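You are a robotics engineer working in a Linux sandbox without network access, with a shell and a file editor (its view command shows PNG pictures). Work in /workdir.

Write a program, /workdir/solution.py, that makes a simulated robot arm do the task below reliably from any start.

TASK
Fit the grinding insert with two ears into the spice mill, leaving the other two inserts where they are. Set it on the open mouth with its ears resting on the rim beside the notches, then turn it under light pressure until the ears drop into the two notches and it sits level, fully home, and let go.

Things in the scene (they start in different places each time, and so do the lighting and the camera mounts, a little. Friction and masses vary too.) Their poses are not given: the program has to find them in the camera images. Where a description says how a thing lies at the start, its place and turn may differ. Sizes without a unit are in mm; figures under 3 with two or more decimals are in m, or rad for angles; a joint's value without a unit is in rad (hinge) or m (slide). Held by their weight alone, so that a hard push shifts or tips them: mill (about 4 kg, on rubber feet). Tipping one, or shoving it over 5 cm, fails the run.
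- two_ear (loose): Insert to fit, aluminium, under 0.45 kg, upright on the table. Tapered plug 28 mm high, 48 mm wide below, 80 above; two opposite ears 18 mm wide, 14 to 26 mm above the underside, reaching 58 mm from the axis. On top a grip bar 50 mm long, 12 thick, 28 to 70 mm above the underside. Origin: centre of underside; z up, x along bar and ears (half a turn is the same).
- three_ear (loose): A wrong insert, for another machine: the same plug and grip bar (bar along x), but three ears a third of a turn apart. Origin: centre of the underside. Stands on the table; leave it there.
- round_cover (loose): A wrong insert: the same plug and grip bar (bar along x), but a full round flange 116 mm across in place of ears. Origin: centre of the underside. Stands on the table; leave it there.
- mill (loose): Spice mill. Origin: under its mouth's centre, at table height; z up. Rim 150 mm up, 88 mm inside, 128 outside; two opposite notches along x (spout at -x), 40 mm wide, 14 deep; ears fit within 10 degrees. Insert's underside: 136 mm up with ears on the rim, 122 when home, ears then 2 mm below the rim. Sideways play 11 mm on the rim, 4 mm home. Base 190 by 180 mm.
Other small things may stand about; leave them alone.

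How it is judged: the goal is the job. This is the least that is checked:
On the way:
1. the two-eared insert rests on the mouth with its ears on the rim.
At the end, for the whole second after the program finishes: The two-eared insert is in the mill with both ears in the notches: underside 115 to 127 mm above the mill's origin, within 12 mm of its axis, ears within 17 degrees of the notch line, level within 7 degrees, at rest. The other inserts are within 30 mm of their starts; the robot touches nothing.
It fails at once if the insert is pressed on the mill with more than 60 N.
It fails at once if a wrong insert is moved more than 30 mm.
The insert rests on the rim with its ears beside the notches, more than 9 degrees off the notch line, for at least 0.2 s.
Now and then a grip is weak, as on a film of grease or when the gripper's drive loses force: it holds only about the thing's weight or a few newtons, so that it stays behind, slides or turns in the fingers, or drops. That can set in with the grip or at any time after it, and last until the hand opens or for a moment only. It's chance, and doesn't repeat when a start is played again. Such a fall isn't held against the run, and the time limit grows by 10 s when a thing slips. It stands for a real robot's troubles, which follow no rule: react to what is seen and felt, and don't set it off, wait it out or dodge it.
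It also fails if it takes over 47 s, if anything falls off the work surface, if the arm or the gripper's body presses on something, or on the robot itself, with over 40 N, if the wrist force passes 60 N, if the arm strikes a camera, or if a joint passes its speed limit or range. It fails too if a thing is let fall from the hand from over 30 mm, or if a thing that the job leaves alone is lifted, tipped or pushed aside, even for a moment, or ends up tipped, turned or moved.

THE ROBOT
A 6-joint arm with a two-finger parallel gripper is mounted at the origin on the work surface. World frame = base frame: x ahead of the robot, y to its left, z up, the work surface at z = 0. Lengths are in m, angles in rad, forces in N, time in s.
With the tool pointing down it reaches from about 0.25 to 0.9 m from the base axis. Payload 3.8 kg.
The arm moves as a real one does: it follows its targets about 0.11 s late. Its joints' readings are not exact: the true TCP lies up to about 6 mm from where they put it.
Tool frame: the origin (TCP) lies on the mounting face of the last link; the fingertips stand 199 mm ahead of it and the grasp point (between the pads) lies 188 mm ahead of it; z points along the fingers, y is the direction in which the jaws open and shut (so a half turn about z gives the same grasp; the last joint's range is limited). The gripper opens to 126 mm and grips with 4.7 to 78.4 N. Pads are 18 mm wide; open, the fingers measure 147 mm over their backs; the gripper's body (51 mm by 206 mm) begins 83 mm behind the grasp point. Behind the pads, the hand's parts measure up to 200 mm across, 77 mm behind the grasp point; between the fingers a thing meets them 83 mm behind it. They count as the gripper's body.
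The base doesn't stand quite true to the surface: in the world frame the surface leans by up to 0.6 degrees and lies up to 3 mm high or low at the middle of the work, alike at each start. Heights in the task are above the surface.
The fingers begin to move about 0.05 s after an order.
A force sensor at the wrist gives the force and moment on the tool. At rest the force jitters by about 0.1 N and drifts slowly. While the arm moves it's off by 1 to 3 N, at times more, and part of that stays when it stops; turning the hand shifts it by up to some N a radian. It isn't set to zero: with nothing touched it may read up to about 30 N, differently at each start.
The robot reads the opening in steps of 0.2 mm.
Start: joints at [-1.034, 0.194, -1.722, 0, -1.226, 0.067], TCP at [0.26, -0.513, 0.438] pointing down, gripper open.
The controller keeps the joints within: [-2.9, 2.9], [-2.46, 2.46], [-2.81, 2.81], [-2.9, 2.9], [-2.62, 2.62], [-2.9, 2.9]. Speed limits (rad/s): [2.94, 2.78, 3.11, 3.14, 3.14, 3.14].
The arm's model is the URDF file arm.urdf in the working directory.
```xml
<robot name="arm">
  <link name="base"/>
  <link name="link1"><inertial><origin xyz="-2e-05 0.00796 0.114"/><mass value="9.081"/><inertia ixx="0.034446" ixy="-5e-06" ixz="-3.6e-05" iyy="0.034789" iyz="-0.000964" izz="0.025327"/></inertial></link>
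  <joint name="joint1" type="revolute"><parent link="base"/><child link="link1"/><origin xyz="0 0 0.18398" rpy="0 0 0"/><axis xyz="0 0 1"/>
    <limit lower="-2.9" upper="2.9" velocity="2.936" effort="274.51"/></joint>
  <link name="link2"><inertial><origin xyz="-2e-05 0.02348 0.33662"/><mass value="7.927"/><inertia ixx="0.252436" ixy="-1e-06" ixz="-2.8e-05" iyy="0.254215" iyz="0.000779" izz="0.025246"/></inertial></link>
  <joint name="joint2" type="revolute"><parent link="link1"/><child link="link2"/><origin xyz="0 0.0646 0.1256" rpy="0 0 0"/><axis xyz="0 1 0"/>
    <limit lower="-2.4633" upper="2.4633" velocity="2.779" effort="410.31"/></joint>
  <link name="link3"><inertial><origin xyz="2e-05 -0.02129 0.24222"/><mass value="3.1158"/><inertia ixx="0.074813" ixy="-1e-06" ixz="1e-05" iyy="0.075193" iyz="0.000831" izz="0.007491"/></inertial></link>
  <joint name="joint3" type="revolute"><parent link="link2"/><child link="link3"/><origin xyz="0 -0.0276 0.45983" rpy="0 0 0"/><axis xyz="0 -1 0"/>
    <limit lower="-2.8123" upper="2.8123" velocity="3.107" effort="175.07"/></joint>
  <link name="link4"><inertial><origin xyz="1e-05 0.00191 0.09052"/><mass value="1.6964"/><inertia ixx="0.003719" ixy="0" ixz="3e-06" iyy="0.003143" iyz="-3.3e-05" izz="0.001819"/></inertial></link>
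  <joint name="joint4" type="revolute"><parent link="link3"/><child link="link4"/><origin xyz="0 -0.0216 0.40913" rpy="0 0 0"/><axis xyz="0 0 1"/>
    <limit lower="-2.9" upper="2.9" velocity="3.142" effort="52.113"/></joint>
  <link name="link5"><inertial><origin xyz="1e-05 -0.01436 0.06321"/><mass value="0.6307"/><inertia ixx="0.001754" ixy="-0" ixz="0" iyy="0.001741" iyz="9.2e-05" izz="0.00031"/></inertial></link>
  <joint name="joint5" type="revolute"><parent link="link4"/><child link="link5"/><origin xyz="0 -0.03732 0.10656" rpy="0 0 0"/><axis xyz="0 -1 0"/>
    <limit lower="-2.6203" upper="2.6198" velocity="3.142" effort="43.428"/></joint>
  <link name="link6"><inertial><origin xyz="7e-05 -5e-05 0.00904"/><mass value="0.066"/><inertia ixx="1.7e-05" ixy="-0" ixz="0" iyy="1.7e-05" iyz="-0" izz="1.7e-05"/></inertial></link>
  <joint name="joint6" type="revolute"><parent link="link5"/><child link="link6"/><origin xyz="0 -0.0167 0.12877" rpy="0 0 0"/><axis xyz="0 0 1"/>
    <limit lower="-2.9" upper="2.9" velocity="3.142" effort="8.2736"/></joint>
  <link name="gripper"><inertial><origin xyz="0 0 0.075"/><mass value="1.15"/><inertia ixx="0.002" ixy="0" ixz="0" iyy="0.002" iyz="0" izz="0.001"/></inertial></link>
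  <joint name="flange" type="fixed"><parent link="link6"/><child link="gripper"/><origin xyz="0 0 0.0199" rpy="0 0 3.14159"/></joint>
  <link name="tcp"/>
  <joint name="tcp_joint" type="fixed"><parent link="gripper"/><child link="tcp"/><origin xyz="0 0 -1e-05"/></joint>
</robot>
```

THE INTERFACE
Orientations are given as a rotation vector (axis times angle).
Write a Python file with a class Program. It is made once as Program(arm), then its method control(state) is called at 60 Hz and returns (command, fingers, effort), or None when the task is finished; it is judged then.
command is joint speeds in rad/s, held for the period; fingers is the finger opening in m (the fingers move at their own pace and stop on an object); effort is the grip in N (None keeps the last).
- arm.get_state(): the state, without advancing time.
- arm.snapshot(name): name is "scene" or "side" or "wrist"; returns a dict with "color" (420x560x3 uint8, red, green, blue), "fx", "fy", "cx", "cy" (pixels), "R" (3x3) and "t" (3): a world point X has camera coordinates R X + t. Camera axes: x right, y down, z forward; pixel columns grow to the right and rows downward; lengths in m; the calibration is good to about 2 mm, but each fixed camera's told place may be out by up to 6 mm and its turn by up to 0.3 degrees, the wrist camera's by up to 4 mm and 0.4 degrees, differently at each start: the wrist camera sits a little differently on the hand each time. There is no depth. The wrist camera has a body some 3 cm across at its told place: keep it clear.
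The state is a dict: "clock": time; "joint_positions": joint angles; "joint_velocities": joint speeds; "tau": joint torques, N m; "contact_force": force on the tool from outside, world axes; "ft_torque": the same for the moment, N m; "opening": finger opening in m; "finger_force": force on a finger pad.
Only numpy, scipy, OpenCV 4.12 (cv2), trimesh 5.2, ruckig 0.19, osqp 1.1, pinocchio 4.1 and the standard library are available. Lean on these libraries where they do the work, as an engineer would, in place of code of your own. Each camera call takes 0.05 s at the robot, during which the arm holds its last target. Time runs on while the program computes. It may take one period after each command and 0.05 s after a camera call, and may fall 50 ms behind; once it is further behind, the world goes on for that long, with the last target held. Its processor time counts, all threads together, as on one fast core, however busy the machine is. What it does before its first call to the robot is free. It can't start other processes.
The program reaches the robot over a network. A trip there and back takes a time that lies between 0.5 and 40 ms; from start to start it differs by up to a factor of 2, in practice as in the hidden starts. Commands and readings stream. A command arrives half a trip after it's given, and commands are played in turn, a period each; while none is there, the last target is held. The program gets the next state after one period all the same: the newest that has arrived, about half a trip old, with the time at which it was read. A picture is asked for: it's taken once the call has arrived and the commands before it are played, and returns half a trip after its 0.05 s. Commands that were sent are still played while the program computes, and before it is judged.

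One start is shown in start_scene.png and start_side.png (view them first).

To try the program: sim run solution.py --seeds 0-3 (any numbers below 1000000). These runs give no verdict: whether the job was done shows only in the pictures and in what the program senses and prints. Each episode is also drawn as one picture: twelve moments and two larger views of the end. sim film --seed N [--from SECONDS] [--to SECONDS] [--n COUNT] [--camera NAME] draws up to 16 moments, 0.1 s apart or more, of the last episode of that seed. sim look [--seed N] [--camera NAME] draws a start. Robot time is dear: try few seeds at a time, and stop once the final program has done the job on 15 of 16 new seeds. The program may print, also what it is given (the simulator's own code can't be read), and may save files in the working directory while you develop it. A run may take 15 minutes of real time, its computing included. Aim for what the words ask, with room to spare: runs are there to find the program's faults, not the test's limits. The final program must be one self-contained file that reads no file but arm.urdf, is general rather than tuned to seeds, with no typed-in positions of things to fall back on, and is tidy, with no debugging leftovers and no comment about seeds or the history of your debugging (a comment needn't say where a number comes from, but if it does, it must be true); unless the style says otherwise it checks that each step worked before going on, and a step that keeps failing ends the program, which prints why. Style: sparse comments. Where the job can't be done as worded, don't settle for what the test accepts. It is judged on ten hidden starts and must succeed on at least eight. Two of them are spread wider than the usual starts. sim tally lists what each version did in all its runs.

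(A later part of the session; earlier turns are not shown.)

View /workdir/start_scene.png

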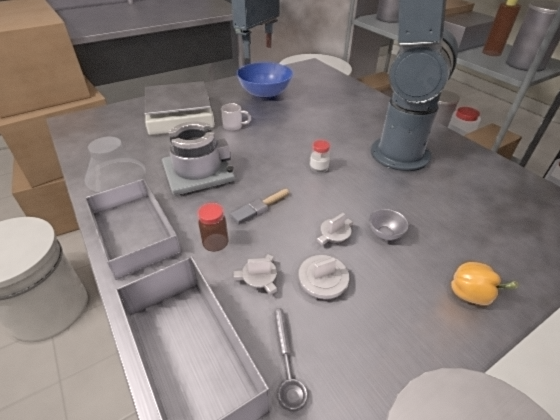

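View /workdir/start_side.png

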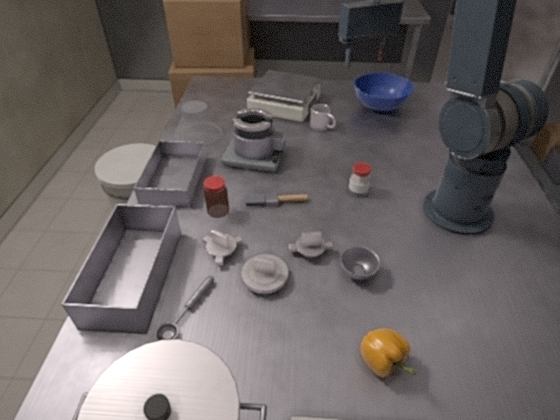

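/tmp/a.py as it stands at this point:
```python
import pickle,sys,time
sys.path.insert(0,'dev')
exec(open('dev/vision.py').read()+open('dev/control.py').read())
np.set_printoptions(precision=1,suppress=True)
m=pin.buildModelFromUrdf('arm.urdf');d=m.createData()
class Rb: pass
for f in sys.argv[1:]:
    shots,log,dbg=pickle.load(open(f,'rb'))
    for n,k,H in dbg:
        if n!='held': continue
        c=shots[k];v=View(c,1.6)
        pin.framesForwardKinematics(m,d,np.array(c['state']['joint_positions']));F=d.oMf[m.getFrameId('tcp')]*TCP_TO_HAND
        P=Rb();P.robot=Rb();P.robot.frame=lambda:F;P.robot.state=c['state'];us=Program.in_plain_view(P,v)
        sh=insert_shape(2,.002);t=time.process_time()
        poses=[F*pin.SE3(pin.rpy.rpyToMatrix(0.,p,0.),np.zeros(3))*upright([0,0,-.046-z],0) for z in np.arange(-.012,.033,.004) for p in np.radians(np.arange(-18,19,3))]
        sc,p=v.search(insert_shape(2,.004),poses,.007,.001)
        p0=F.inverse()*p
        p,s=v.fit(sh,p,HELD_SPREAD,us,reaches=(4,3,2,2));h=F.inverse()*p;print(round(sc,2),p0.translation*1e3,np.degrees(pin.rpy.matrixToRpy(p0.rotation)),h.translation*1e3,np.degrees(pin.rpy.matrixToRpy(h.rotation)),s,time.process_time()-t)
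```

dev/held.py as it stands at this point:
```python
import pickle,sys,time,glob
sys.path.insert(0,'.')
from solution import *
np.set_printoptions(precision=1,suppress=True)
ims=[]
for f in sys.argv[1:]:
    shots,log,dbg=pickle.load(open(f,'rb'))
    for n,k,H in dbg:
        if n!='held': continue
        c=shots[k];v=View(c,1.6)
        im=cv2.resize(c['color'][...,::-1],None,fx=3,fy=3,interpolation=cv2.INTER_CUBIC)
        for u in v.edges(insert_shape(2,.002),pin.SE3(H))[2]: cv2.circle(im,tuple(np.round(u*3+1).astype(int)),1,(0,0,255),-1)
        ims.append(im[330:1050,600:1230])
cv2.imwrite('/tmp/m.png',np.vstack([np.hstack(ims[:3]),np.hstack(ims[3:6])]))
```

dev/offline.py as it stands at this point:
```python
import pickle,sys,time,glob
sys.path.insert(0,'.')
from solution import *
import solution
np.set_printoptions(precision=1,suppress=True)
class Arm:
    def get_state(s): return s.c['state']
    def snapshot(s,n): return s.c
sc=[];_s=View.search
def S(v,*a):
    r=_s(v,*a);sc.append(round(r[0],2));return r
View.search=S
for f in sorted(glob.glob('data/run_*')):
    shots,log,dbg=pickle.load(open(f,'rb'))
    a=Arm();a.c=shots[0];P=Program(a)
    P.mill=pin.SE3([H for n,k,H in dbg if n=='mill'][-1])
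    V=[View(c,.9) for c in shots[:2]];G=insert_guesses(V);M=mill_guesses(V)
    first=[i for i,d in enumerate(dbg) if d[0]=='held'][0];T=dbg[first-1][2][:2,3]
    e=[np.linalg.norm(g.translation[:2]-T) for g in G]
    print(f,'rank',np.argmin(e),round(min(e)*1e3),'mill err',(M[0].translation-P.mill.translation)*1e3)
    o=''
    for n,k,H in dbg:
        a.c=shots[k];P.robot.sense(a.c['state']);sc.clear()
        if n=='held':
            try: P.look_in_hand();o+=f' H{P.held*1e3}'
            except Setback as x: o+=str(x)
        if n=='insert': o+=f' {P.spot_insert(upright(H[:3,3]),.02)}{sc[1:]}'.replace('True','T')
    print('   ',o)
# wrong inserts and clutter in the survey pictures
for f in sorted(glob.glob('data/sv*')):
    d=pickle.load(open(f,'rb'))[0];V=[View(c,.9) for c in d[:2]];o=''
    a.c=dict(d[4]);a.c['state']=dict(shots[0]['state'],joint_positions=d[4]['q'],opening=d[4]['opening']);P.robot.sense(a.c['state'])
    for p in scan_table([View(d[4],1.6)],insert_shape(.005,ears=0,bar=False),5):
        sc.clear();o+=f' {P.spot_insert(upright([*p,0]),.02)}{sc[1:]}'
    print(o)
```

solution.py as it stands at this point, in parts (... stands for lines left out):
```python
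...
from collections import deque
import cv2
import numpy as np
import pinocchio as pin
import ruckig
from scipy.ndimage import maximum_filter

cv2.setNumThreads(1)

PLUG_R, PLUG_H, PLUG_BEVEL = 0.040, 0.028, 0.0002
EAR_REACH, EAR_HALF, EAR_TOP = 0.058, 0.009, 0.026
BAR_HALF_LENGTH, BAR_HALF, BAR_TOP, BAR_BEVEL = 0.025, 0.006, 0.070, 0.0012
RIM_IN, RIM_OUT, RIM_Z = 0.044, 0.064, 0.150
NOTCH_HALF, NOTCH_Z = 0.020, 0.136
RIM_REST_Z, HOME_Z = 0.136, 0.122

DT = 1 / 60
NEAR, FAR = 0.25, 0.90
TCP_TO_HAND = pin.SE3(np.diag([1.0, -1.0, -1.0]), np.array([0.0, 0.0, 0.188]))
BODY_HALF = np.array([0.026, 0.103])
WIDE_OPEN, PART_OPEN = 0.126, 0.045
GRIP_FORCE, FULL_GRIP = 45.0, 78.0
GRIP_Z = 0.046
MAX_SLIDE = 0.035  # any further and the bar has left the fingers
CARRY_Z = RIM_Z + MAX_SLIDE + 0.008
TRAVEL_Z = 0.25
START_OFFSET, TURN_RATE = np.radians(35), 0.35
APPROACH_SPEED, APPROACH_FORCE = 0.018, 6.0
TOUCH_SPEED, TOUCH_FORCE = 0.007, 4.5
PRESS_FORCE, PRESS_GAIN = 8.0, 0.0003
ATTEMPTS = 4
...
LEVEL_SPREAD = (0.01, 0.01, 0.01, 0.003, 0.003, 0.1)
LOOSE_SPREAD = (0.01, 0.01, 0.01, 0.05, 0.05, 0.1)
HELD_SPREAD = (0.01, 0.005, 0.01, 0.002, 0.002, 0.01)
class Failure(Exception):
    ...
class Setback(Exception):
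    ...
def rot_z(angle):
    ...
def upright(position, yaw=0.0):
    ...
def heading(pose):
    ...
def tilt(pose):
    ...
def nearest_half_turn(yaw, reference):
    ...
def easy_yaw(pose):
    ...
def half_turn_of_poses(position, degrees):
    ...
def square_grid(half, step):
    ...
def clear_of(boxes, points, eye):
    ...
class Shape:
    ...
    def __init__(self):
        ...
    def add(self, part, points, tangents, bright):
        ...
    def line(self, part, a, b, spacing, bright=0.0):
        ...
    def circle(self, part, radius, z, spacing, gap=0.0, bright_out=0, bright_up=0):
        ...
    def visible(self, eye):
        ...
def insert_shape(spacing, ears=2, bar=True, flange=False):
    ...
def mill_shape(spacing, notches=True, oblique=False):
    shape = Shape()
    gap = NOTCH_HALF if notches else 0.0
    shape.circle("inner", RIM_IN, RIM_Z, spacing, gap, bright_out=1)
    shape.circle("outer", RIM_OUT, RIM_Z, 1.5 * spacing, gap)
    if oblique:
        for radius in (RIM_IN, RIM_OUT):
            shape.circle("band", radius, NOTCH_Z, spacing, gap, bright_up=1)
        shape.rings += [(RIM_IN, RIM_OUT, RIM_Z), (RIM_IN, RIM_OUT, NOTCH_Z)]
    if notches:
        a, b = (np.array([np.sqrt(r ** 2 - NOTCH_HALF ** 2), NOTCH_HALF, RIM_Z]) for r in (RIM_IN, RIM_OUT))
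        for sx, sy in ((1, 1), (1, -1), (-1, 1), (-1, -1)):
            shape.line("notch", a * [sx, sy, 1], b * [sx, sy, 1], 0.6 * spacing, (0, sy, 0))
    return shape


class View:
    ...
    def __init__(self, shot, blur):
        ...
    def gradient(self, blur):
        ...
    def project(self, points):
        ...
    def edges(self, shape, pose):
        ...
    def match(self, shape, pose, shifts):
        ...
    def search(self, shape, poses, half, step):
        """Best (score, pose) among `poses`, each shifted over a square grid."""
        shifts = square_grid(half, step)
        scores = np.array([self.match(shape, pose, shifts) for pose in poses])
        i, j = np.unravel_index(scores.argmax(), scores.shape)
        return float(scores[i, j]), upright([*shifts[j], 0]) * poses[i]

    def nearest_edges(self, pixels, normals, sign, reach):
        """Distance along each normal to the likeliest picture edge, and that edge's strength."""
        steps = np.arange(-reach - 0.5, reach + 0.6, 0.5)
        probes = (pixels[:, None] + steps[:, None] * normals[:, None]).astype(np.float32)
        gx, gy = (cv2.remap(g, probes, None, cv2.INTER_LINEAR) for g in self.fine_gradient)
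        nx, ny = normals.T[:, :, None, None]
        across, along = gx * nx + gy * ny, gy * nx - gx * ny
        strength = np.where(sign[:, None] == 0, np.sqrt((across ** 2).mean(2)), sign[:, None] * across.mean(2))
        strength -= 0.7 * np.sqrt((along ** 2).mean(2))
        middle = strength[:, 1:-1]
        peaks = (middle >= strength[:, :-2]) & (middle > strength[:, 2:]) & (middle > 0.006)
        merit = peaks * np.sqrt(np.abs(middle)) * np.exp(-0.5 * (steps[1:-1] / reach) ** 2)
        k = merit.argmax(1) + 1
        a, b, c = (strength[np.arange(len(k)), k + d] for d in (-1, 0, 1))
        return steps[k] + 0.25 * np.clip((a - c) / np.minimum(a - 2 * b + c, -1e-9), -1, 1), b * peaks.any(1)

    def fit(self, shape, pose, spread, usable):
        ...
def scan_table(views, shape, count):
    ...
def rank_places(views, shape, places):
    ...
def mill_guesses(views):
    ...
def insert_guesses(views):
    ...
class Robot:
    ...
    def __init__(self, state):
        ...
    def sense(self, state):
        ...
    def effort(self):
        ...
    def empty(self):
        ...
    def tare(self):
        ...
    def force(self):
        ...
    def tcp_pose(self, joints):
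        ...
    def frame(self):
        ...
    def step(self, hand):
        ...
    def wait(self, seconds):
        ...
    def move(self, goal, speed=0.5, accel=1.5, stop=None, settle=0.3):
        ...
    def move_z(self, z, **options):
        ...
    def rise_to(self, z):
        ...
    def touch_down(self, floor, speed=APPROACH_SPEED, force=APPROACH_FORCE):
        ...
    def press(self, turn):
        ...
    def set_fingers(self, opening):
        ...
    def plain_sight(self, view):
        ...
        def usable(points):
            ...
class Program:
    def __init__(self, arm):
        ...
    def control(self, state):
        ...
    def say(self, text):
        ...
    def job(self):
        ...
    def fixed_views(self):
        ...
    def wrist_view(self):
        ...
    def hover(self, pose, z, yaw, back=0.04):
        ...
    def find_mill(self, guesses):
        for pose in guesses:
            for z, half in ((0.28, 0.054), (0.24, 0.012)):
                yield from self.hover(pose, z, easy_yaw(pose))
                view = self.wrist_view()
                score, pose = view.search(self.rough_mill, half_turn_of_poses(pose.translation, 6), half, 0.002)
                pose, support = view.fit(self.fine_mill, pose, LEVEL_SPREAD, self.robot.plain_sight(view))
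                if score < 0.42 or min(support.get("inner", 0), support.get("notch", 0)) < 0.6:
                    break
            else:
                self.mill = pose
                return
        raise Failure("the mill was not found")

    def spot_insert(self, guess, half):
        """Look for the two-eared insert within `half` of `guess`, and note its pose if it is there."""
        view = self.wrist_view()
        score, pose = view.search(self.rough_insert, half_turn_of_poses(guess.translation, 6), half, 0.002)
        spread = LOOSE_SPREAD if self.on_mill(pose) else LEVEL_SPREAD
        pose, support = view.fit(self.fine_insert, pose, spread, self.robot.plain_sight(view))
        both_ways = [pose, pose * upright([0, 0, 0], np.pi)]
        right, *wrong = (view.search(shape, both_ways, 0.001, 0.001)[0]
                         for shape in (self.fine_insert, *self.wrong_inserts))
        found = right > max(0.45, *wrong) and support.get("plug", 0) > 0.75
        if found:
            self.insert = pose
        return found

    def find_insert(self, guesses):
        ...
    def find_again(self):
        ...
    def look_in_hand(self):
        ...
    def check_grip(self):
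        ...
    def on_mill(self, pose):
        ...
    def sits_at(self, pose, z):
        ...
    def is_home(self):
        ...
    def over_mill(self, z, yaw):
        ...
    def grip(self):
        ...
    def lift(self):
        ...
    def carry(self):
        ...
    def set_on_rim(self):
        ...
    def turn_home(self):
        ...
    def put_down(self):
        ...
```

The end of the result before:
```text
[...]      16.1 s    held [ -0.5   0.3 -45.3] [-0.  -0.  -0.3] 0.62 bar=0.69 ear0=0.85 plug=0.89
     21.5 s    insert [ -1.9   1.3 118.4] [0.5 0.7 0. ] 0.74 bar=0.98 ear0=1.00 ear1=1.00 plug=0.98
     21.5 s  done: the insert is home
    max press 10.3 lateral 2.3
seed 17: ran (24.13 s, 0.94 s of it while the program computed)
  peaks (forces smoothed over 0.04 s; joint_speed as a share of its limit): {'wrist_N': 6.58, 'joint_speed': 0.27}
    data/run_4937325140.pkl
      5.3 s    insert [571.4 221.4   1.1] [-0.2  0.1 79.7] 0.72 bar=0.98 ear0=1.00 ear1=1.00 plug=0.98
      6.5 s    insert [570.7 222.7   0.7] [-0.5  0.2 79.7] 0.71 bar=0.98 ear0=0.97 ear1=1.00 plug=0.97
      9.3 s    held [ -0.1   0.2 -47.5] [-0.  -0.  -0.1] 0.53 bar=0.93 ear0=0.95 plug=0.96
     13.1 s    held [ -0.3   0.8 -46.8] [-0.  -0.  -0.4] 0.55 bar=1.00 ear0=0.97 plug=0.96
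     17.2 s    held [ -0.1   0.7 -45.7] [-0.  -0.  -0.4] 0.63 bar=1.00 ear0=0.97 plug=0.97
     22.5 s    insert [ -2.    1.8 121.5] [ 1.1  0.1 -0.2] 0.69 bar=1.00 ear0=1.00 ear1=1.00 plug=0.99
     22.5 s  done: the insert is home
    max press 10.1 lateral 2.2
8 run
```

```bash
cd /workdir; cat > /tmp/a.py <<'E'
import pickle,sys
sys.path.insert(0,'.')
from solution import *
np.set_printoptions(precision=3,suppress=True)
shots,log,dbg=pickle.load(open('data/run_4936832511.pkl','rb'))
V=[View(c,.9) for c in shots[:2]];G=mill_guesses(V);print([g.translation for g in G])
ims=[c['color'][...,::-1].copy() for c in shots]
for i in (0,1):
  for u in V[i].edges(mill_shape(.007),G[0])[2]: cv2.circle(ims[i],tuple(np.round(u).astype(int)),0,(0,0,255),-1)
for (n,k,H),g in zip(dbg,G):
    v=View(shots[k],1.6);print(H[:3,3],v.search(mill_shape(.006),half_turn_of_poses(g.translation,6),.054,.002)[0],v.search(mill_shape(.006),half_turn_of_poses(g.translation,6),.09,.002))
    for u in v.edges(mill_shape(.003),pin.SE3(H))[2]: cv2.circle(ims[k],tuple(np.round(u).astype(int)),1,(0,0,255),-1)
cv2.imwrite('/tmp/m.png',cv2.resize(np.vstack([np.hstack(ims[:2]),np.hstack(ims[2:4])]),None,fx=1.5,fy=1.5))
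E
python3 /tmp/a.py
```

View /tmp/m.png

```text
[array([ 0.465, -0.241,  0.   ]), array([ 0.476, -0.142,  0.   ])]
[ 0.469 -0.257  0.005] 0.7444487810134888 (0.7444487810134888, SE3(array([[-0.866, -0.5  ,  0.   ,  0.469],[ 0.5  , -0.866,  0.   , -0.257],[ 0.   ,  0.   ,  1.   ,  0.   ],[ 0.   ,  0.   ,  0.   ,  1.   ]])))
[ 0.452 -0.194 -0.001] 0.27697524428367615 (0.31913959980010986, SE3(array([[ 0.914, -0.407,  0.   ,  0.464],[ 0.407,  0.914,  0.   , -0.208],[ 0.   ,  0.   ,  1.   ,  0.   ],[ 0.   ,  0.   ,  0.   ,  1.   ]])))
```

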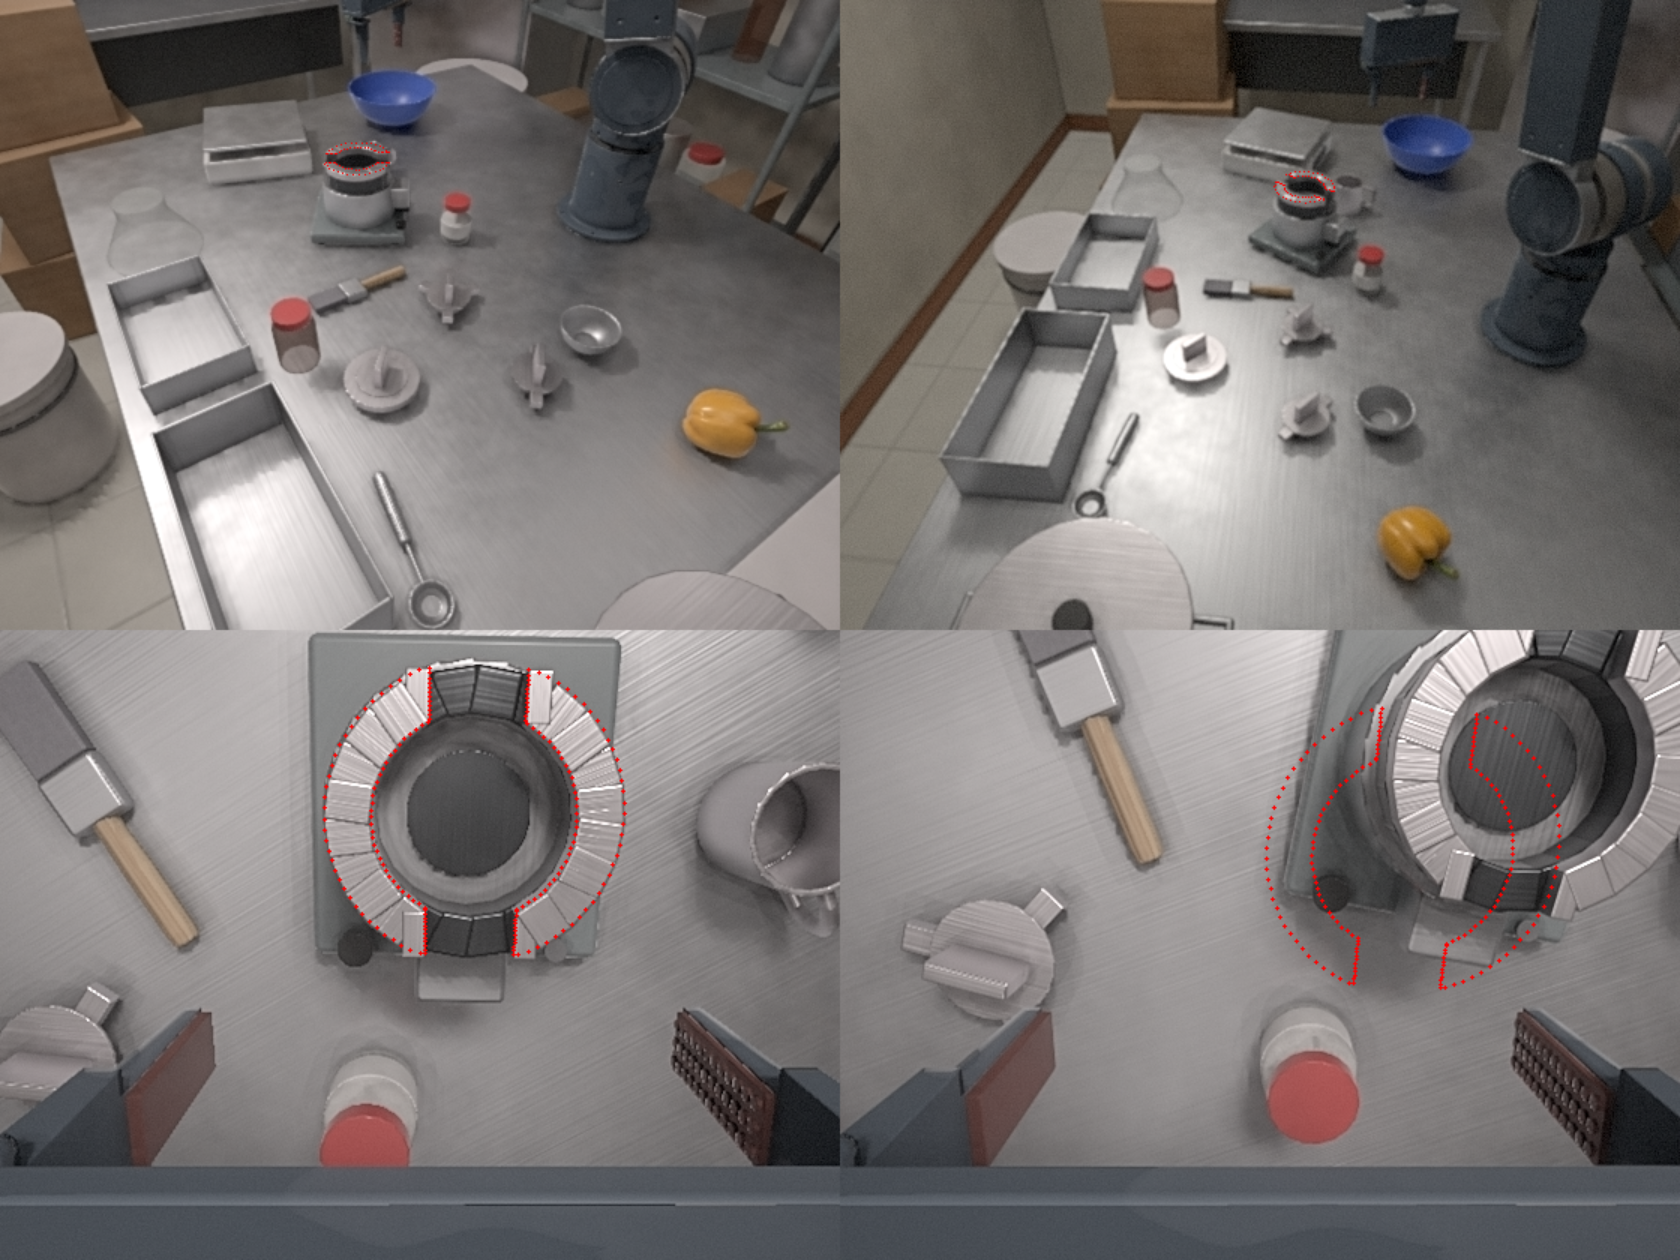

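```bash
cd /workdir; cat > /tmp/a.py <<'E'
import pickle,sys,glob
sys.path.insert(0,'.')
from solution import *
np.set_printoptions(precision=1,suppress=True)
for f in sorted(glob.glob('data/run_*')):
    shots,log,dbg=pickle.load(open(f,'rb'));o=f[-10:-4]
    for n,k,H in dbg:
        if n!='mill': continue
        v=View(shots[k],1.6);r=Robot(shots[k]['state'])
        s,p=v.search(mill_shape(.006),half_turn_of_poses([*H[:2,3],0],6),.012,.002)
        sh=mill_shape(.002);p,sup=v.fit(sh,p,LEVEL_SPREAD,r.plain_sight(v))
        s2=v.search(sh,[p],.001,.001)[0]
        o+=f" | {s:.2f} {s2:.2f} {p.translation*1e3} "+' '.join(f'{sup.get(k,0):.2f}' for k in('inner','outer','notch'))
        if '832511' in f and k==2:
            im=cv2.resize(shots[k]['color'][...,::-1],None,fx=5,fy=5,interpolation=cv2.INTER_CUBIC)
            for u in v.edges(sh,p)[2]: cv2.circle(im,tuple(np.round(u*5+2).astype(int)),2,(0,0,255),-1)
            cv2.imwrite('/tmp/m.png',im[50:1150,1000:2150])
    print(o)
E
python3 /tmp/a.py
```

View /tmp/m.png

```text
980284 | 0.80 0.88 [ 443.1 -200.8    2.8] 0.97 0.85 0.99 | 0.72 0.83 [ 442.9 -200.6    2.2] 0.80 0.83 0.94
502641 | 0.68 0.87 [ 566.3 -182.2    3.4] 0.88 0.88 1.00 | 0.61 0.82 [ 566.1 -181.9    2.8] 0.77 0.84 0.75
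431509 | 0.70 0.87 [ 504.  -270.3    2.6] 0.99 0.88 1.00 | 0.60 0.84 [ 503.8 -269.4    1.7] 0.99 0.84 0.99
573649 | 0.71 0.88 [ 550.5 -151.2    0.7] 0.99 0.89 0.99 | 0.65 0.83 [ 550.4 -151.1    0.3] 0.97 0.86 0.94
645164 | 0.75 0.87 [ 599.  -321.1    0.7] 0.96 0.75 1.00 | 0.70 0.85 [ 598.7 -320.8    0.5] 0.85 0.79 0.97
753550 | 0.84 0.88 [ 568.1 -227.1    4.2] 0.99 0.81 0.99 | 0.78 0.85 [ 568.4 -226.6    4.2] 0.96 0.76 0.97
212789 | 0.69 0.86 [ 505.9 -175.7    5.4] 0.99 0.80 1.00 | 0.61 0.83 [ 506.  -175.4    5. ] 0.83 0.74 0.97
788989 | 0.84 0.88 [ 451.2 -133.8    2.8] 1.00 0.85 0.99 | 0.81 0.87 [ 451.3 -133.5    2.6] 0.96 0.78 0.97
893194 | 0.70 0.86 [428.3 -96.    3. ] 0.94 0.80 0.97 | 0.62 0.84 [428.3 -95.5   3.2] 0.85 0.79 0.99
332529 | 0.74 0.86 [ 600.1 -235.2    4.4] 0.88 0.87 1.00 | 0.65 0.83 [ 599.6 -235.1    3.6] 0.89 0.90 0.99
557879 | 0.86 0.88 [ 544.3 -307.9    1.9] 0.95 0.79 1.00 | 0.84 0.85 [ 544.4 -307.7    1.2] 0.83 0.74 0.97
589809 | 0.71 0.87 [ 506.  -195.9    4.4] 0.93 0.89 0.99 | 0.60 0.81 [ 505.8 -195.5    3.8] 0.92 0.81 0.99
598990 | 0.67 0.85 [ 451.4 -141.7    4.2] 0.93 0.85 1.00 | 0.61 0.82 [ 451.2 -141.6    4.1] 0.91 0.81 0.94
666993 | 0.72 0.84 [ 473.6 -262.5    2.5] 0.96 0.82 0.97 | 0.66 0.83 [ 473.8 -261.8    2.1] 0.95 0.80 1.00
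030507 | 0.72 0.80 [ 514.1 -349.7    4.1] 0.81 0.85 1.00 | 0.68 0.78 [ 514.1 -349.9    3.7] 0.76 0.81 0.99
832511 | 0.76 0.80 [ 469.  -257.3    4.7] 0.59 0.75 0.97 | 0.29 0.29 [ 463.7 -207.8   -1.1] 0.46 0.54 0.25
980477 | 0.60 0.85 [ 589.8 -292.3    7.2] 0.98 0.81 1.00 | 0.53 0.82 [ 589.8 -291.9    6.7] 0.98 0.70 1.00
325140 | 0.62 0.88 [ 598.2 -341.7    5.9] 1.00 0.85 1.00 | 0.53 0.51 [ 600.3 -341.3   -0. ] 0.65 0.46 0.25
```

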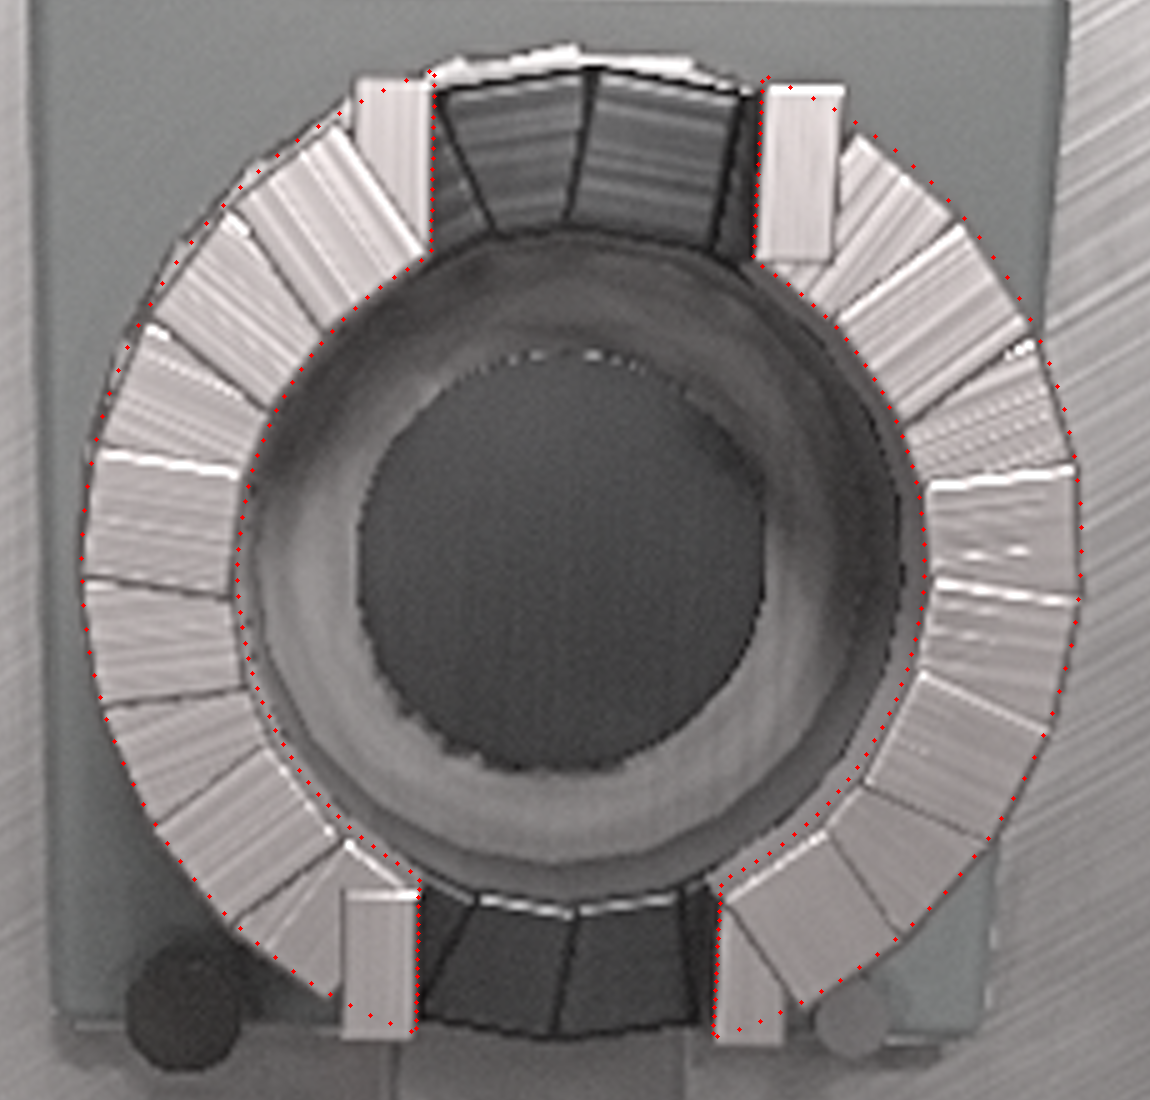

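```bash
cd /workdir; python3 - <<'E'
s=open('solution.py').read()
def R(a,b):
    global s
    assert s.count(a)==1,a
    s=s.replace(a,b)
R("RIM_IN, RIM_OUT, RIM_Z = 0.044, 0.064, 0.150","RIM_IN, RIM_OUT, RIM_Z, RIM_BEVEL = 0.044, 0.064, 0.150, 0.0005")
R('"inner", RIM_IN, RIM_Z','"inner", RIM_IN + RIM_BEVEL, RIM_Z')
R('"outer", RIM_OUT, RIM_Z','"outer", RIM_OUT - RIM_BEVEL, RIM_Z')
R('''    def nearest_edges(''','''    def score(self, shape, poses):
        return self.search(shape, poses, 0.001, 0.001)[0]

    def locate(self, shape, position, half):
        """Rough upright pose within `half` of `position`: first its place, then height and turn."""
        _, pose = self.search(shape, half_turn_of_poses(position, 10), half, 0.002)
        poses = [p for dz in (-0.008, 0.0, 0.008) for p in half_turn_of_poses(pose.translation + [0, 0, dz], 5)]
        return self.search(shape, poses, 0.0075, 0.0015)[1]

    def nearest_edges(''')
R('''                score, pose = view.search(self.rough_mill, half_turn_of_poses(pose.translation, 6), half, 0.002)
                pose, support = view.fit(self.fine_mill, pose, LEVEL_SPREAD, self.robot.plain_sight(view))
                if score < 0.42 or min(support.get("inner", 0), support.get("notch", 0)) < 0.6:
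''','''                pose = view.locate(self.rough_mill, pose.translation, half)
                pose, _ = view.fit(self.fine_mill, pose, LEVEL_SPREAD, self.robot.plain_sight(view))
                if view.score(self.fine_mill, [pose]) < needed:
''')
R("for z, half in ((0.28, 0.054), (0.24, 0.012)):","for z, half, needed in ((0.28, 0.054, 0.45), (0.24, 0.012, 0.6)):")
R("        score, pose = view.search(self.rough_insert, half_turn_of_poses(guess.translation, 6), half, 0.002)\n","        pose = view.locate(self.rough_insert, guess.translation, half)\n")
R('''(view.search(shape, both_ways, 0.001, 0.001)[0]
                         for shape in (self.fine_insert, *self.wrong_inserts))''','''(view.score(shape, both_ways) for shape in (self.fine_insert, *self.wrong_inserts))''')
open('solution.py','w').write(s)
s=open('/tmp/a.py').read()
s=s.replace("s,p=v.search(mill_shape(.006),half_turn_of_poses([*H[:2,3],0],6),.012,.002)","s=0;p=v.locate(mill_shape(.006),np.array([*H[:2,3]+.021,-.004]),.04)")
open('/tmp/a.py','w').write(s)
E
sed -i 's/sc\[1:\]/sc[2:]/g; s/^    a=Arm/    if not any(d[0]=="held" for d in dbg): continue\n    a=Arm/' dev/offline.py
export OMP_NUM_THREADS=1 OPENBLAS_NUM_THREADS=1; python3 /tmp/a.py; python3 dev/offline.py
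```

```text
980284 | 0.00 0.88 [ 443.  -200.9    2.9] 1.00 0.87 0.99 | 0.00 0.85 [ 442.9 -200.6    2.6] 0.98 0.83 0.96
502641 | 0.00 0.88 [ 566.3 -182.3    4. ] 1.00 0.86 1.00 | 0.00 0.85 [ 566.2 -182.1    3.6] 0.99 0.84 0.96
431509 | 0.00 0.87 [ 504.1 -270.2    2.8] 1.00 0.87 1.00 | 0.00 0.84 [ 503.9 -269.5    2. ] 0.99 0.84 0.99
573649 | 0.00 0.88 [ 550.6 -151.2    1.1] 1.00 0.89 0.99 | 0.00 0.84 [ 550.5 -151.     0.6] 0.99 0.86 0.94
645164 | 0.00 0.89 [ 599.  -321.2    0.4] 0.99 0.89 1.00 | 0.00 0.87 [ 598.8 -321.     0.4] 0.98 0.87 0.99
753550 | 0.00 0.87 [ 568.1 -227.2    4.3] 1.00 0.86 0.99 | 0.00 0.85 [ 568.3 -226.9    4.1] 1.00 0.81 0.97
212789 | 0.00 0.87 [ 506.  -175.6    5.2] 1.00 0.87 1.00 | 0.00 0.86 [ 506.1 -175.5    5. ] 0.99 0.84 1.00
788989 | 0.00 0.86 [ 451.1 -133.9    2.7] 1.00 0.82 0.99 | 0.00 0.86 [ 451.2 -133.6    2.6] 1.00 0.83 0.97
893194 | 0.00 0.86 [428.3 -95.8   2.9] 0.97 0.90 0.97 | 0.00 0.84 [428.5 -95.4   2.8] 0.96 0.86 1.00
332529 | 0.00 0.86 [ 600.3 -235.2    4.7] 1.00 0.89 1.00 | 0.00 0.84 [ 599.8 -235.     4. ] 0.97 0.87 0.99
557879 | 0.00 0.89 [ 544.4 -307.8    1.6] 0.99 0.83 1.00 | 0.00 0.86 [ 544.4 -307.7    1. ] 0.97 0.85 0.97
589809 | 0.00 0.87 [ 505.9 -195.8    4.7] 1.00 0.86 1.00 | 0.00 0.83 [ 505.9 -195.6    4.2] 0.98 0.85 0.99
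598990 | 0.00 0.82 [ 451.8 -141.7    4.8] 0.82 0.83 0.99 | 0.00 0.80 [ 451.8 -141.5    4.5] 0.92 0.78 0.96
666993 | 0.00 0.83 [ 473.5 -262.     1.5] 0.95 0.85 0.97 | 0.00 0.83 [ 473.8 -261.3    1.3] 0.98 0.86 0.99
030507 | 0.00 0.80 [ 514.1 -349.1    3.8] 0.97 0.85 1.00 | 0.00 0.79 [ 514.3 -349.1    3.8] 0.97 0.82 1.00
832511 | 0.00 0.83 [ 468.4 -256.7    5.6] 0.97 0.86 0.99 | 0.00 0.31 [ 464.3 -208.3   -1.6] 0.43 0.61 0.38
980477 | 0.00 0.85 [ 589.6 -292.2    6.4] 0.98 0.86 1.00 | 0.00 0.83 [ 589.6 -291.9    5.8] 0.99 0.81 1.00
325140 | 0.00 0.88 [ 598.3 -341.6    6.3] 0.99 0.84 0.99 | 0.00 0.85 [ 598.4 -341.2    5.8] 1.00 0.83 1.00
data/run_4470980284.pkl rank 0 6 mill err [ 7.8 19.9 -2.2]
     T[0.69, 0.51, 0.5] T[0.72, 0.53, 0.41] H[ -1.6   2.6 -46.7] H[ -1.7   2.5 -47.2] H[ -1.1   2.5 -46.9] T[0.83, 0.57, 0.32]
data/run_4472502641.pkl rank 0 7 mill err [-4.7 15.  -3.7]
     T[0.73, 0.53, 0.5] T[0.73, 0.54, 0.4] H[ -1.5  -1.4 -47.5] H[ -1.8  -1.3 -48.3] H[ -1.5  -1.3 -47.5] T[0.81, 0.55, 0.31]
data/run_4596431509.pkl rank 0 12 mill err [ 8.2 28.7 -1.7]
     T[0.77, 0.52, 0.55] T[0.78, 0.54, 0.42] H[ -0.8  -1.1 -46. ] H[ -1.1  -1.  -46.9] H[ -1.   -0.4 -45.1] T[0.8, 0.53, 0.3]
data/run_4596573649.pkl rank 0 7 mill err [-2.4 13.1 -0.3]
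     T[0.76, 0.53, 0.49] T[0.75, 0.52, 0.39] H[ -1.   -1.2 -45. ] H[ -1.2  -1.3 -45.8] H[ -1.7  -1.  -47.2] T[0.79, 0.57, 0.38]
data/run_4596645164.pkl rank 0 9 mill err [-4.  16.1 -0.6]
     T[0.76, 0.54, 0.53] T[0.75, 0.56, 0.43] T[0.75, 0.55, 0.45] T[0.73, 0.56, 0.42] H[ -1.1  -0.3 -46.9] H[ -1.3  -0.3 -47.5] H[ -1.3  -0.3 -47.8] T[0.81, 0.55, 0.31]
data/run_4596753550.pkl rank 0 7 mill err [ 2.3  9.9 -4.2]
     T[0.75, 0.52, 0.54] T[0.8, 0.57, 0.44] H[ -0.9  -0.4 -47.3] H[ -0.9  -0.4 -47.6] H[  0.2  -0.1 -42.5] T[0.83, 0.56, 0.31]
data/run_4621212789.pkl rank 1 6 mill err [ 0.7 11.2 -5.7]
     T[0.73, 0.52, 0.55] T[0.76, 0.55, 0.43] H[ -0.9  -1.1 -46.9] H[ -0.7  -1.2 -50.8] H[ -0.3  -1.7 -47.4] T[0.8, 0.56, 0.3]
data/run_4621788989.pkl rank 1 8 mill err [ 0.7 11.5 -2.6]
     False[0.63, 0.82, 0.59] T[0.76, 0.54, 0.53] T[0.81, 0.59, 0.45] H[ -1.    0.6 -46.8] H[ -1.1   0.6 -47.7] H[ -0.5   1.  -46.7] T[0.8, 0.53, 0.29]
data/run_4623893194.pkl rank 0 3 mill err [ 1.1  4.3 -3.5]
     T[0.77, 0.51, 0.55] T[0.81, 0.55, 0.44] H[  0.3   0.8 -47.4] H[  0.    1.  -66.4] T[0.8, 0.53, 0.44] T[0.82, 0.56, 0.45] H[  0.2   0.9 -47.3] H[ -0.1   0.9 -48.3] H[ -0.2   0.8 -49.1] T[0.79, 0.52, 0.25]
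data/run_4624332529.pkl rank 0 17 mill err [ 0.4 29.1 -3.6]
     T[0.73, 0.5, 0.56] T[0.79, 0.56, 0.46] H[ -0.5  -1.8 -45.4] H[ -0.6  -1.8 -45.7] H[ -0.6  -1.5 -44.7] T[0.82, 0.57, 0.3]
data/run_4908557879.pkl rank 0 15 mill err [-2.9 19.  -1.2]
     T[0.71, 0.49, 0.55] T[0.79, 0.54, 0.45] H[ -0.2   2.3 -47.3] H[ -0.3   2.4 -46.3] H[ -0.    2.7 -44.9] T[0.82, 0.59, 0.34]
data/run_4908589809.pkl rank 0 10 mill err [-3.  14.8 -3.9]
     T[0.68, 0.48, 0.48] T[0.71, 0.51, 0.38] H[ -0.6  -2.5 -47. ] H[ -0.2  -2.1 -46.2] H[  0.1  -2.2 -44.9] T[0.82, 0.55, 0.28]
data/run_4908598990.pkl rank 0 7 mill err [ 0.8 10.3 -4.2]
     T[0.74, 0.52, 0.49] T[0.77, 0.55, 0.42] H[ -0.5   0.6 -49.9] H[ -0.7   0.4 -50.4] H[  0.3   0.2 -46.1] T[0.8, 0.54, 0.3]
data/run_4908666993.pkl rank 0 12 mill err [ 3.4 10.6 -2.1]
     T[0.73, 0.51, 0.53] T[0.75, 0.52, 0.42] H[ -0.9  -2.7 -49. ] H[ -1.1  -1.8 -47.6] H[ -0.6  -1.7 -45.2] T[0.81, 0.55, 0.27]
data/run_4936030507.pkl rank 0 8 mill err [ 7.4 18.7 -3.8]
     T[0.66, 0.48, 0.5] T[0.71, 0.5, 0.39] H[ -1.2  -1.2 -49.7] H[ -0.7  -1.2 -47. ] H[ -0.5  -1.2 -45.9] T[0.77, 0.53, 0.24]
data/run_4936980477.pkl rank 0 10 mill err [ 7.7 12.5 -7.1]
     T[0.75, 0.52, 0.52] T[0.76, 0.54, 0.44] H[ -0.8   0.4 -46.5] H[ -0.6   0.3 -45.8] H[ -0.5   0.3 -45.3] T[0.82, 0.57, 0.3]
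data/run_4937325140.pkl rank 0 2 mill err [ 0.5 10.  -5.5]
     T[0.76, 0.51, 0.55] T[0.77, 0.52, 0.42] H[ -0.1   0.2 -47.5] H[ -0.3   0.8 -46.8] H[ -0.1   0.7 -45.7] T[0.83, 0.56, 0.3]
 True[0.69, 0.52, 0.44] False[0.5, 0.7, 0.45] False[0.3, 0.22, 0.33] False[0.22, 0.17, 0.26] False[0.32, 0.28, 0.53]
 True[0.66, 0.47, 0.47] False[0.33, 0.29, 0.69] False[0.31, 0.21, 0.26] False[0.36, 0.32, 0.27] False[0.26, 0.18, 0.12]
 True[0.67, 0.48, 0.53] False[0.38, 0.3, 0.45] False[0.28, 0.23, 0.22] False[0.35, 0.29, 0.69] False[0.35, 0.29, 0.69]
 True[0.74, 0.51, 0.54] False[0.53, 0.74, 0.51] False[0.32, 0.23, 0.53] False[0.35, 0.3, 0.68] False[0.27, 0.22, 0.15]
 True[0.69, 0.49, 0.45] False[0.53, 0.68, 0.43] False[0.33, 0.26, 0.39] False[0.26, 0.21, 0.6] False[0.23, 0.17, 0.16]
 True[0.75, 0.53, 0.53] False[0.33, 0.2, 0.36] False[0.35, 0.42, 0.28] False[0.35, 0.3, 0.72] False[0.25, 0.25, 0.14]
```

```bash
cd /workdir; cat > dev/fault.py <<'E'

_L=Program
class Program(_L):
    _t0=None
    def _mark(s,n):
        if n==_PH and s._t0 is None: s._t0=s.robot.state['clock']+_DL
    def lift(s): s._mark('lift'); return super().lift()
    def carry(s): s._mark('carry'); return super().carry()
    def set_on_rim(s): s._mark('rim'); return super().set_on_rim()
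    def turn_home(s): s._mark('turn'); return super().turn_home()
    def control(s,st):
        r=super().control(st)
        if r is not None and s._t0 is not None and s._t0<st['clock']<s._t0+_DU and r[1]==0:
            return (r[0],_OP,_EF or r[2])
        return r
E
mk(){ (cat solution.py dev/log.py; echo "_PH,_DL,_DU,_OP,_EF=$2"; cat dev/fault.py) > dev/f_$1.py; sim run dev/f_$1.py --seeds $3 | grep -v -e ' mill \[' -e printed > /tmp/f_$1.txt; }
mk lift "'lift',1.6,3,0,4.7" 15; mk carry "'carry',1.0,.4,.014,0" 20; mk rim "'rim',.3,.4,.014,0" 21; mk turn "'turn',.2,4,.03,0" 22; cat /tmp/f_{lift,carry,rim,turn}.txt
```

```text
seed 15: ran (29.87 s, 0.78 s of it while the program computed)
  peaks (forces smoothed over 0.04 s; joint_speed as a share of its limit): {'wrist_N': 9.73, 'joint_speed': 0.4}
    data/run_5079742744.pkl
      5.0 s    insert [440.5 275.7  -5.2] [-0.   0.1 49.5] 0.65 bar=1.00 ear0=0.95 ear1=0.95 plug=0.89
      6.2 s    insert [440.4 277.4  -2.3] [-0.1  0.1 49.6] 0.67 bar=0.87 ear0=0.82 ear1=1.00 plug=0.96
      8.9 s    held [  0.9   3.6 -52.3] [ 0.   0.  -0.1] 0.4 bar=0.83 ear0=0.97 plug=0.90
      8.9 s  setback: the grip has weakened
     11.2 s    insert [438.7 279.9  -2.7] [-0.1  0.1 49.6] 0.72 bar=1.00 ear0=0.95 ear1=1.00 plug=0.98
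     12.0 s    insert [438.9 280.3  -2.1] [-0.2  0.1 49.7] 0.69 bar=0.91 ear0=0.90 ear1=1.00 plug=0.94
     14.8 s    held [ -0.6   3.2 -45.7] [-0.1 -0.  -0.5] 0.38 bar=1.00 ear0=1.00 plug=0.82
     18.4 s    held [ -0.3   3.5 -46.1] [ 0.  -0.1 -0.1] 0.47 bar=0.88 ear0=0.97 plug=0.88
     22.8 s    held [ -0.2   3.4 -45.3] [-0. -0. -0.] 0.57 bar=1.00 ear0=0.92 plug=0.94
     28.4 s    insert [ -2.9  -1.2 119.3] [ 0.4 -0.1 -0.1] 0.76 bar=0.98 ear0=1.00 ear1=0.97 plug=0.94
     28.4 s  done: the insert is home
    low finger force 72 8.3417 13.85
    max press 12.6 lateral 2.6
seed 15 drawn, picture: /workdir/pics/film_26_15.png
1 run
seed 20: ran (34.79 s, 1.28 s of it while the program computed)
  peaks (forces smoothed over 0.04 s; joint_speed as a share of its limit): {'wrist_N': 8.12, 'joint_speed': 0.59}
    data/run_5118894998.pkl
      5.6 s    insert [562.6 353.6  -2. ] [ -0.2   0.1 148.7] 0.77 bar=0.98 ear0=1.00 ear1=1.00 plug=0.99
      6.8 s    insert [562.1 354.2  -1.2] [ -0.3   0.2 148.7] 0.79 bar=1.00 ear0=1.00 ear1=1.00 plug=0.97
      9.6 s    held [ -1.   -0.4 -48.5] [ 0.1  0.  -0.5] 0.51 bar=0.85 ear0=1.00 plug=0.85
     13.3 s  setback: the insert slipped out of the fingers
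     14.5 s    insert [ 625.6 -206.6    0.9] [-0.  -0.  76.6] 0.17 bar=0.59 ear0=0.51 ear1=0.62 plug=0.42
     16.5 s    insert [556.   15.4  -0.3] [ -0.2   0.1 122.3] 0.74 bar=0.98 ear0=0.97 ear1=1.00 plug=0.97
     17.6 s    insert [555.8  16.2   0.4] [ -0.3   0.2 122.4] 0.69 bar=1.00 ear0=1.00 ear1=1.00 plug=0.97
     20.4 s    held [ -1.3  -0.5 -46.2] [ 0.  -0.  -0.2] 0.53 bar=0.85 ear0=1.00 plug=0.95
     23.5 s    held [ -1.2  -0.1 -48.1] [ 0.  -0.  -0.3] 0.45 bar=0.77 ear0=0.97 plug=0.82
     27.9 s    held [ -1.3  -0.2 -45.4] [ 0.1 -0.   0.2] 0.56 bar=1.00 ear0=0.85 plug=0.95
     33.2 s    insert [  0.   -1.4 120.2] [-0.6  0.  -0. ] 0.75 bar=0.96 ear0=1.00 ear1=1.00 plug=0.99
     33.2 s  done: the insert is home
    low finger force 29 12.1333 19.4917
    max press 11.0 lateral 2.1
seed 20 drawn, picture: /workdir/pics/film_27_20.png
1 run
seed 21: ran (30.6 s, 0.98 s of it while the program computed)
  peaks (forces smoothed over 0.04 s; joint_speed as a share of its limit): {'wrist_N': 57.39, 'joint_speed': 0.41}
    data/run_5158922385.pkl
      4.8 s    insert [688.  112.6  -1.6] [-0.2 -0.  13.6] 0.64 bar=0.96 ear0=0.92 ear1=1.00 plug=0.94
      5.9 s    insert [687.1 114.3  -1. ] [-0.4 -0.1 13.9] 0.71 bar=0.98 ear0=0.77 ear1=0.97 plug=0.97
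      8.8 s    held [ -1.2  -0.6 -46.1] [-0.  -0.  -0.5] 0.56 bar=0.92 ear0=0.87 plug=0.95
     11.8 s    held [ -0.1  -0.2 -43.5] [ 0.  -0.  -0.4] 0.52 bar=0.92 ear0=1.00 plug=0.88
     13.1 s  setback: the insert slipped out of the fingers
     14.7 s    insert [ -3.1   1.2 134.2] [  -0.8   -0.1 -145.5] 0.71 bar=0.98 ear0=0.90 ear1=1.00 plug=0.98
     15.6 s    insert [ -2.9   1.  134.2] [  -0.8   -0.  -145.5] 0.72 bar=0.98 ear0=0.95 ear1=1.00 plug=0.97
     18.4 s    held [ -0.7  -0.4 -47.3] [-0.  -0.  -0.3] 0.57 bar=0.92 ear0=0.97 plug=0.96
     19.6 s    held [ -0.7   0.  -45.8] [ 0.  -0.  -0.5] 0.53 bar=0.92 ear0=0.97 plug=0.92
     23.6 s    held [ -0.7  -0.4 -45.7] [-0.  -0.  -0.4] 0.58 bar=0.85 ear0=0.95 plug=0.97
     29.1 s    insert [ -1.7   0.9 121.4] [0.6 1.2 0. ] 0.75 bar=0.96 ear0=1.00 ear1=0.97 plug=0.98
     29.1 s  done: the insert is home
    low finger force 28 12.2667 17.4583
    max press 7.4 lateral 2.0
seed 21 drawn, picture: /workdir/pics/film_28_21.png
1 run
seed 22: ran (38.34 s, 0.97 s of it while the program computed)
  peaks (forces smoothed over 0.04 s; joint_speed as a share of its limit): {'wrist_N': 9.4, 'joint_speed': 0.38}
    data/run_5195238061.pkl
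      5.8 s    insert [588.9 364.   -4.7] [-0.1  0.  21.9] 0.7 bar=0.98 ear0=0.97 ear1=1.00 plug=0.97
      7.0 s    insert [587.4 364.8  -4.1] [-0.2 -0.1 21.6] 0.69 bar=0.96 ear0=0.77 ear1=0.95 plug=0.99
      9.8 s    held [ -2.2  -1.  -49.6] [0.  0.  0.1] 0.59 bar=1.00 ear0=0.97 plug=0.94
     14.0 s    held [ -0.5  -0.6 -43.9] [0.  0.1 0. ] 0.57 bar=0.69 ear0=0.97 plug=0.95
     17.9 s    held [ -0.8  -0.6 -44.5] [ 0.  -0.1  0. ] 0.64 bar=1.00 ear0=0.90 plug=1.00
     20.1 s  setback: the ears were not felt to drop into the notches
     21.7 s    insert [ -2.9   1.6 135.1] [ 0.4 -0.7 15.8] 0.69 bar=0.98 ear0=1.00 ear1=1.00 plug=0.97
     22.8 s    insert [ -2.7   0.5 134.9] [-2.5 -0.  15.8] 0.65 bar=0.98 ear0=1.00 ear1=1.00 plug=0.95
     25.6 s    held [ -0.5  -0.6 -46.5] [-0.  -0.  -0.2] 0.54 bar=0.62 ear0=0.74 plug=0.97
     27.3 s    held [ -0.3  -0.5 -46.2] [-0.  -0.  -0.2] 0.56 bar=0.46 ear0=0.95 plug=0.93
     31.2 s    held [ -0.4  -0.7 -46.3] [-0.  -0.1  0.2] 0.64 bar=0.77 ear0=1.00 plug=1.00
     36.8 s    insert [ -0.6  -1.1 121.3] [-0.6  0.3  0. ] 0.78 bar=0.98 ear0=1.00 ear1=1.00 plug=0.98
     36.8 s  done: the insert is home
    max press 12.2 lateral 3.5
seed 22 drawn, picture: /workdir/pics/film_29_22.png
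1 run
```

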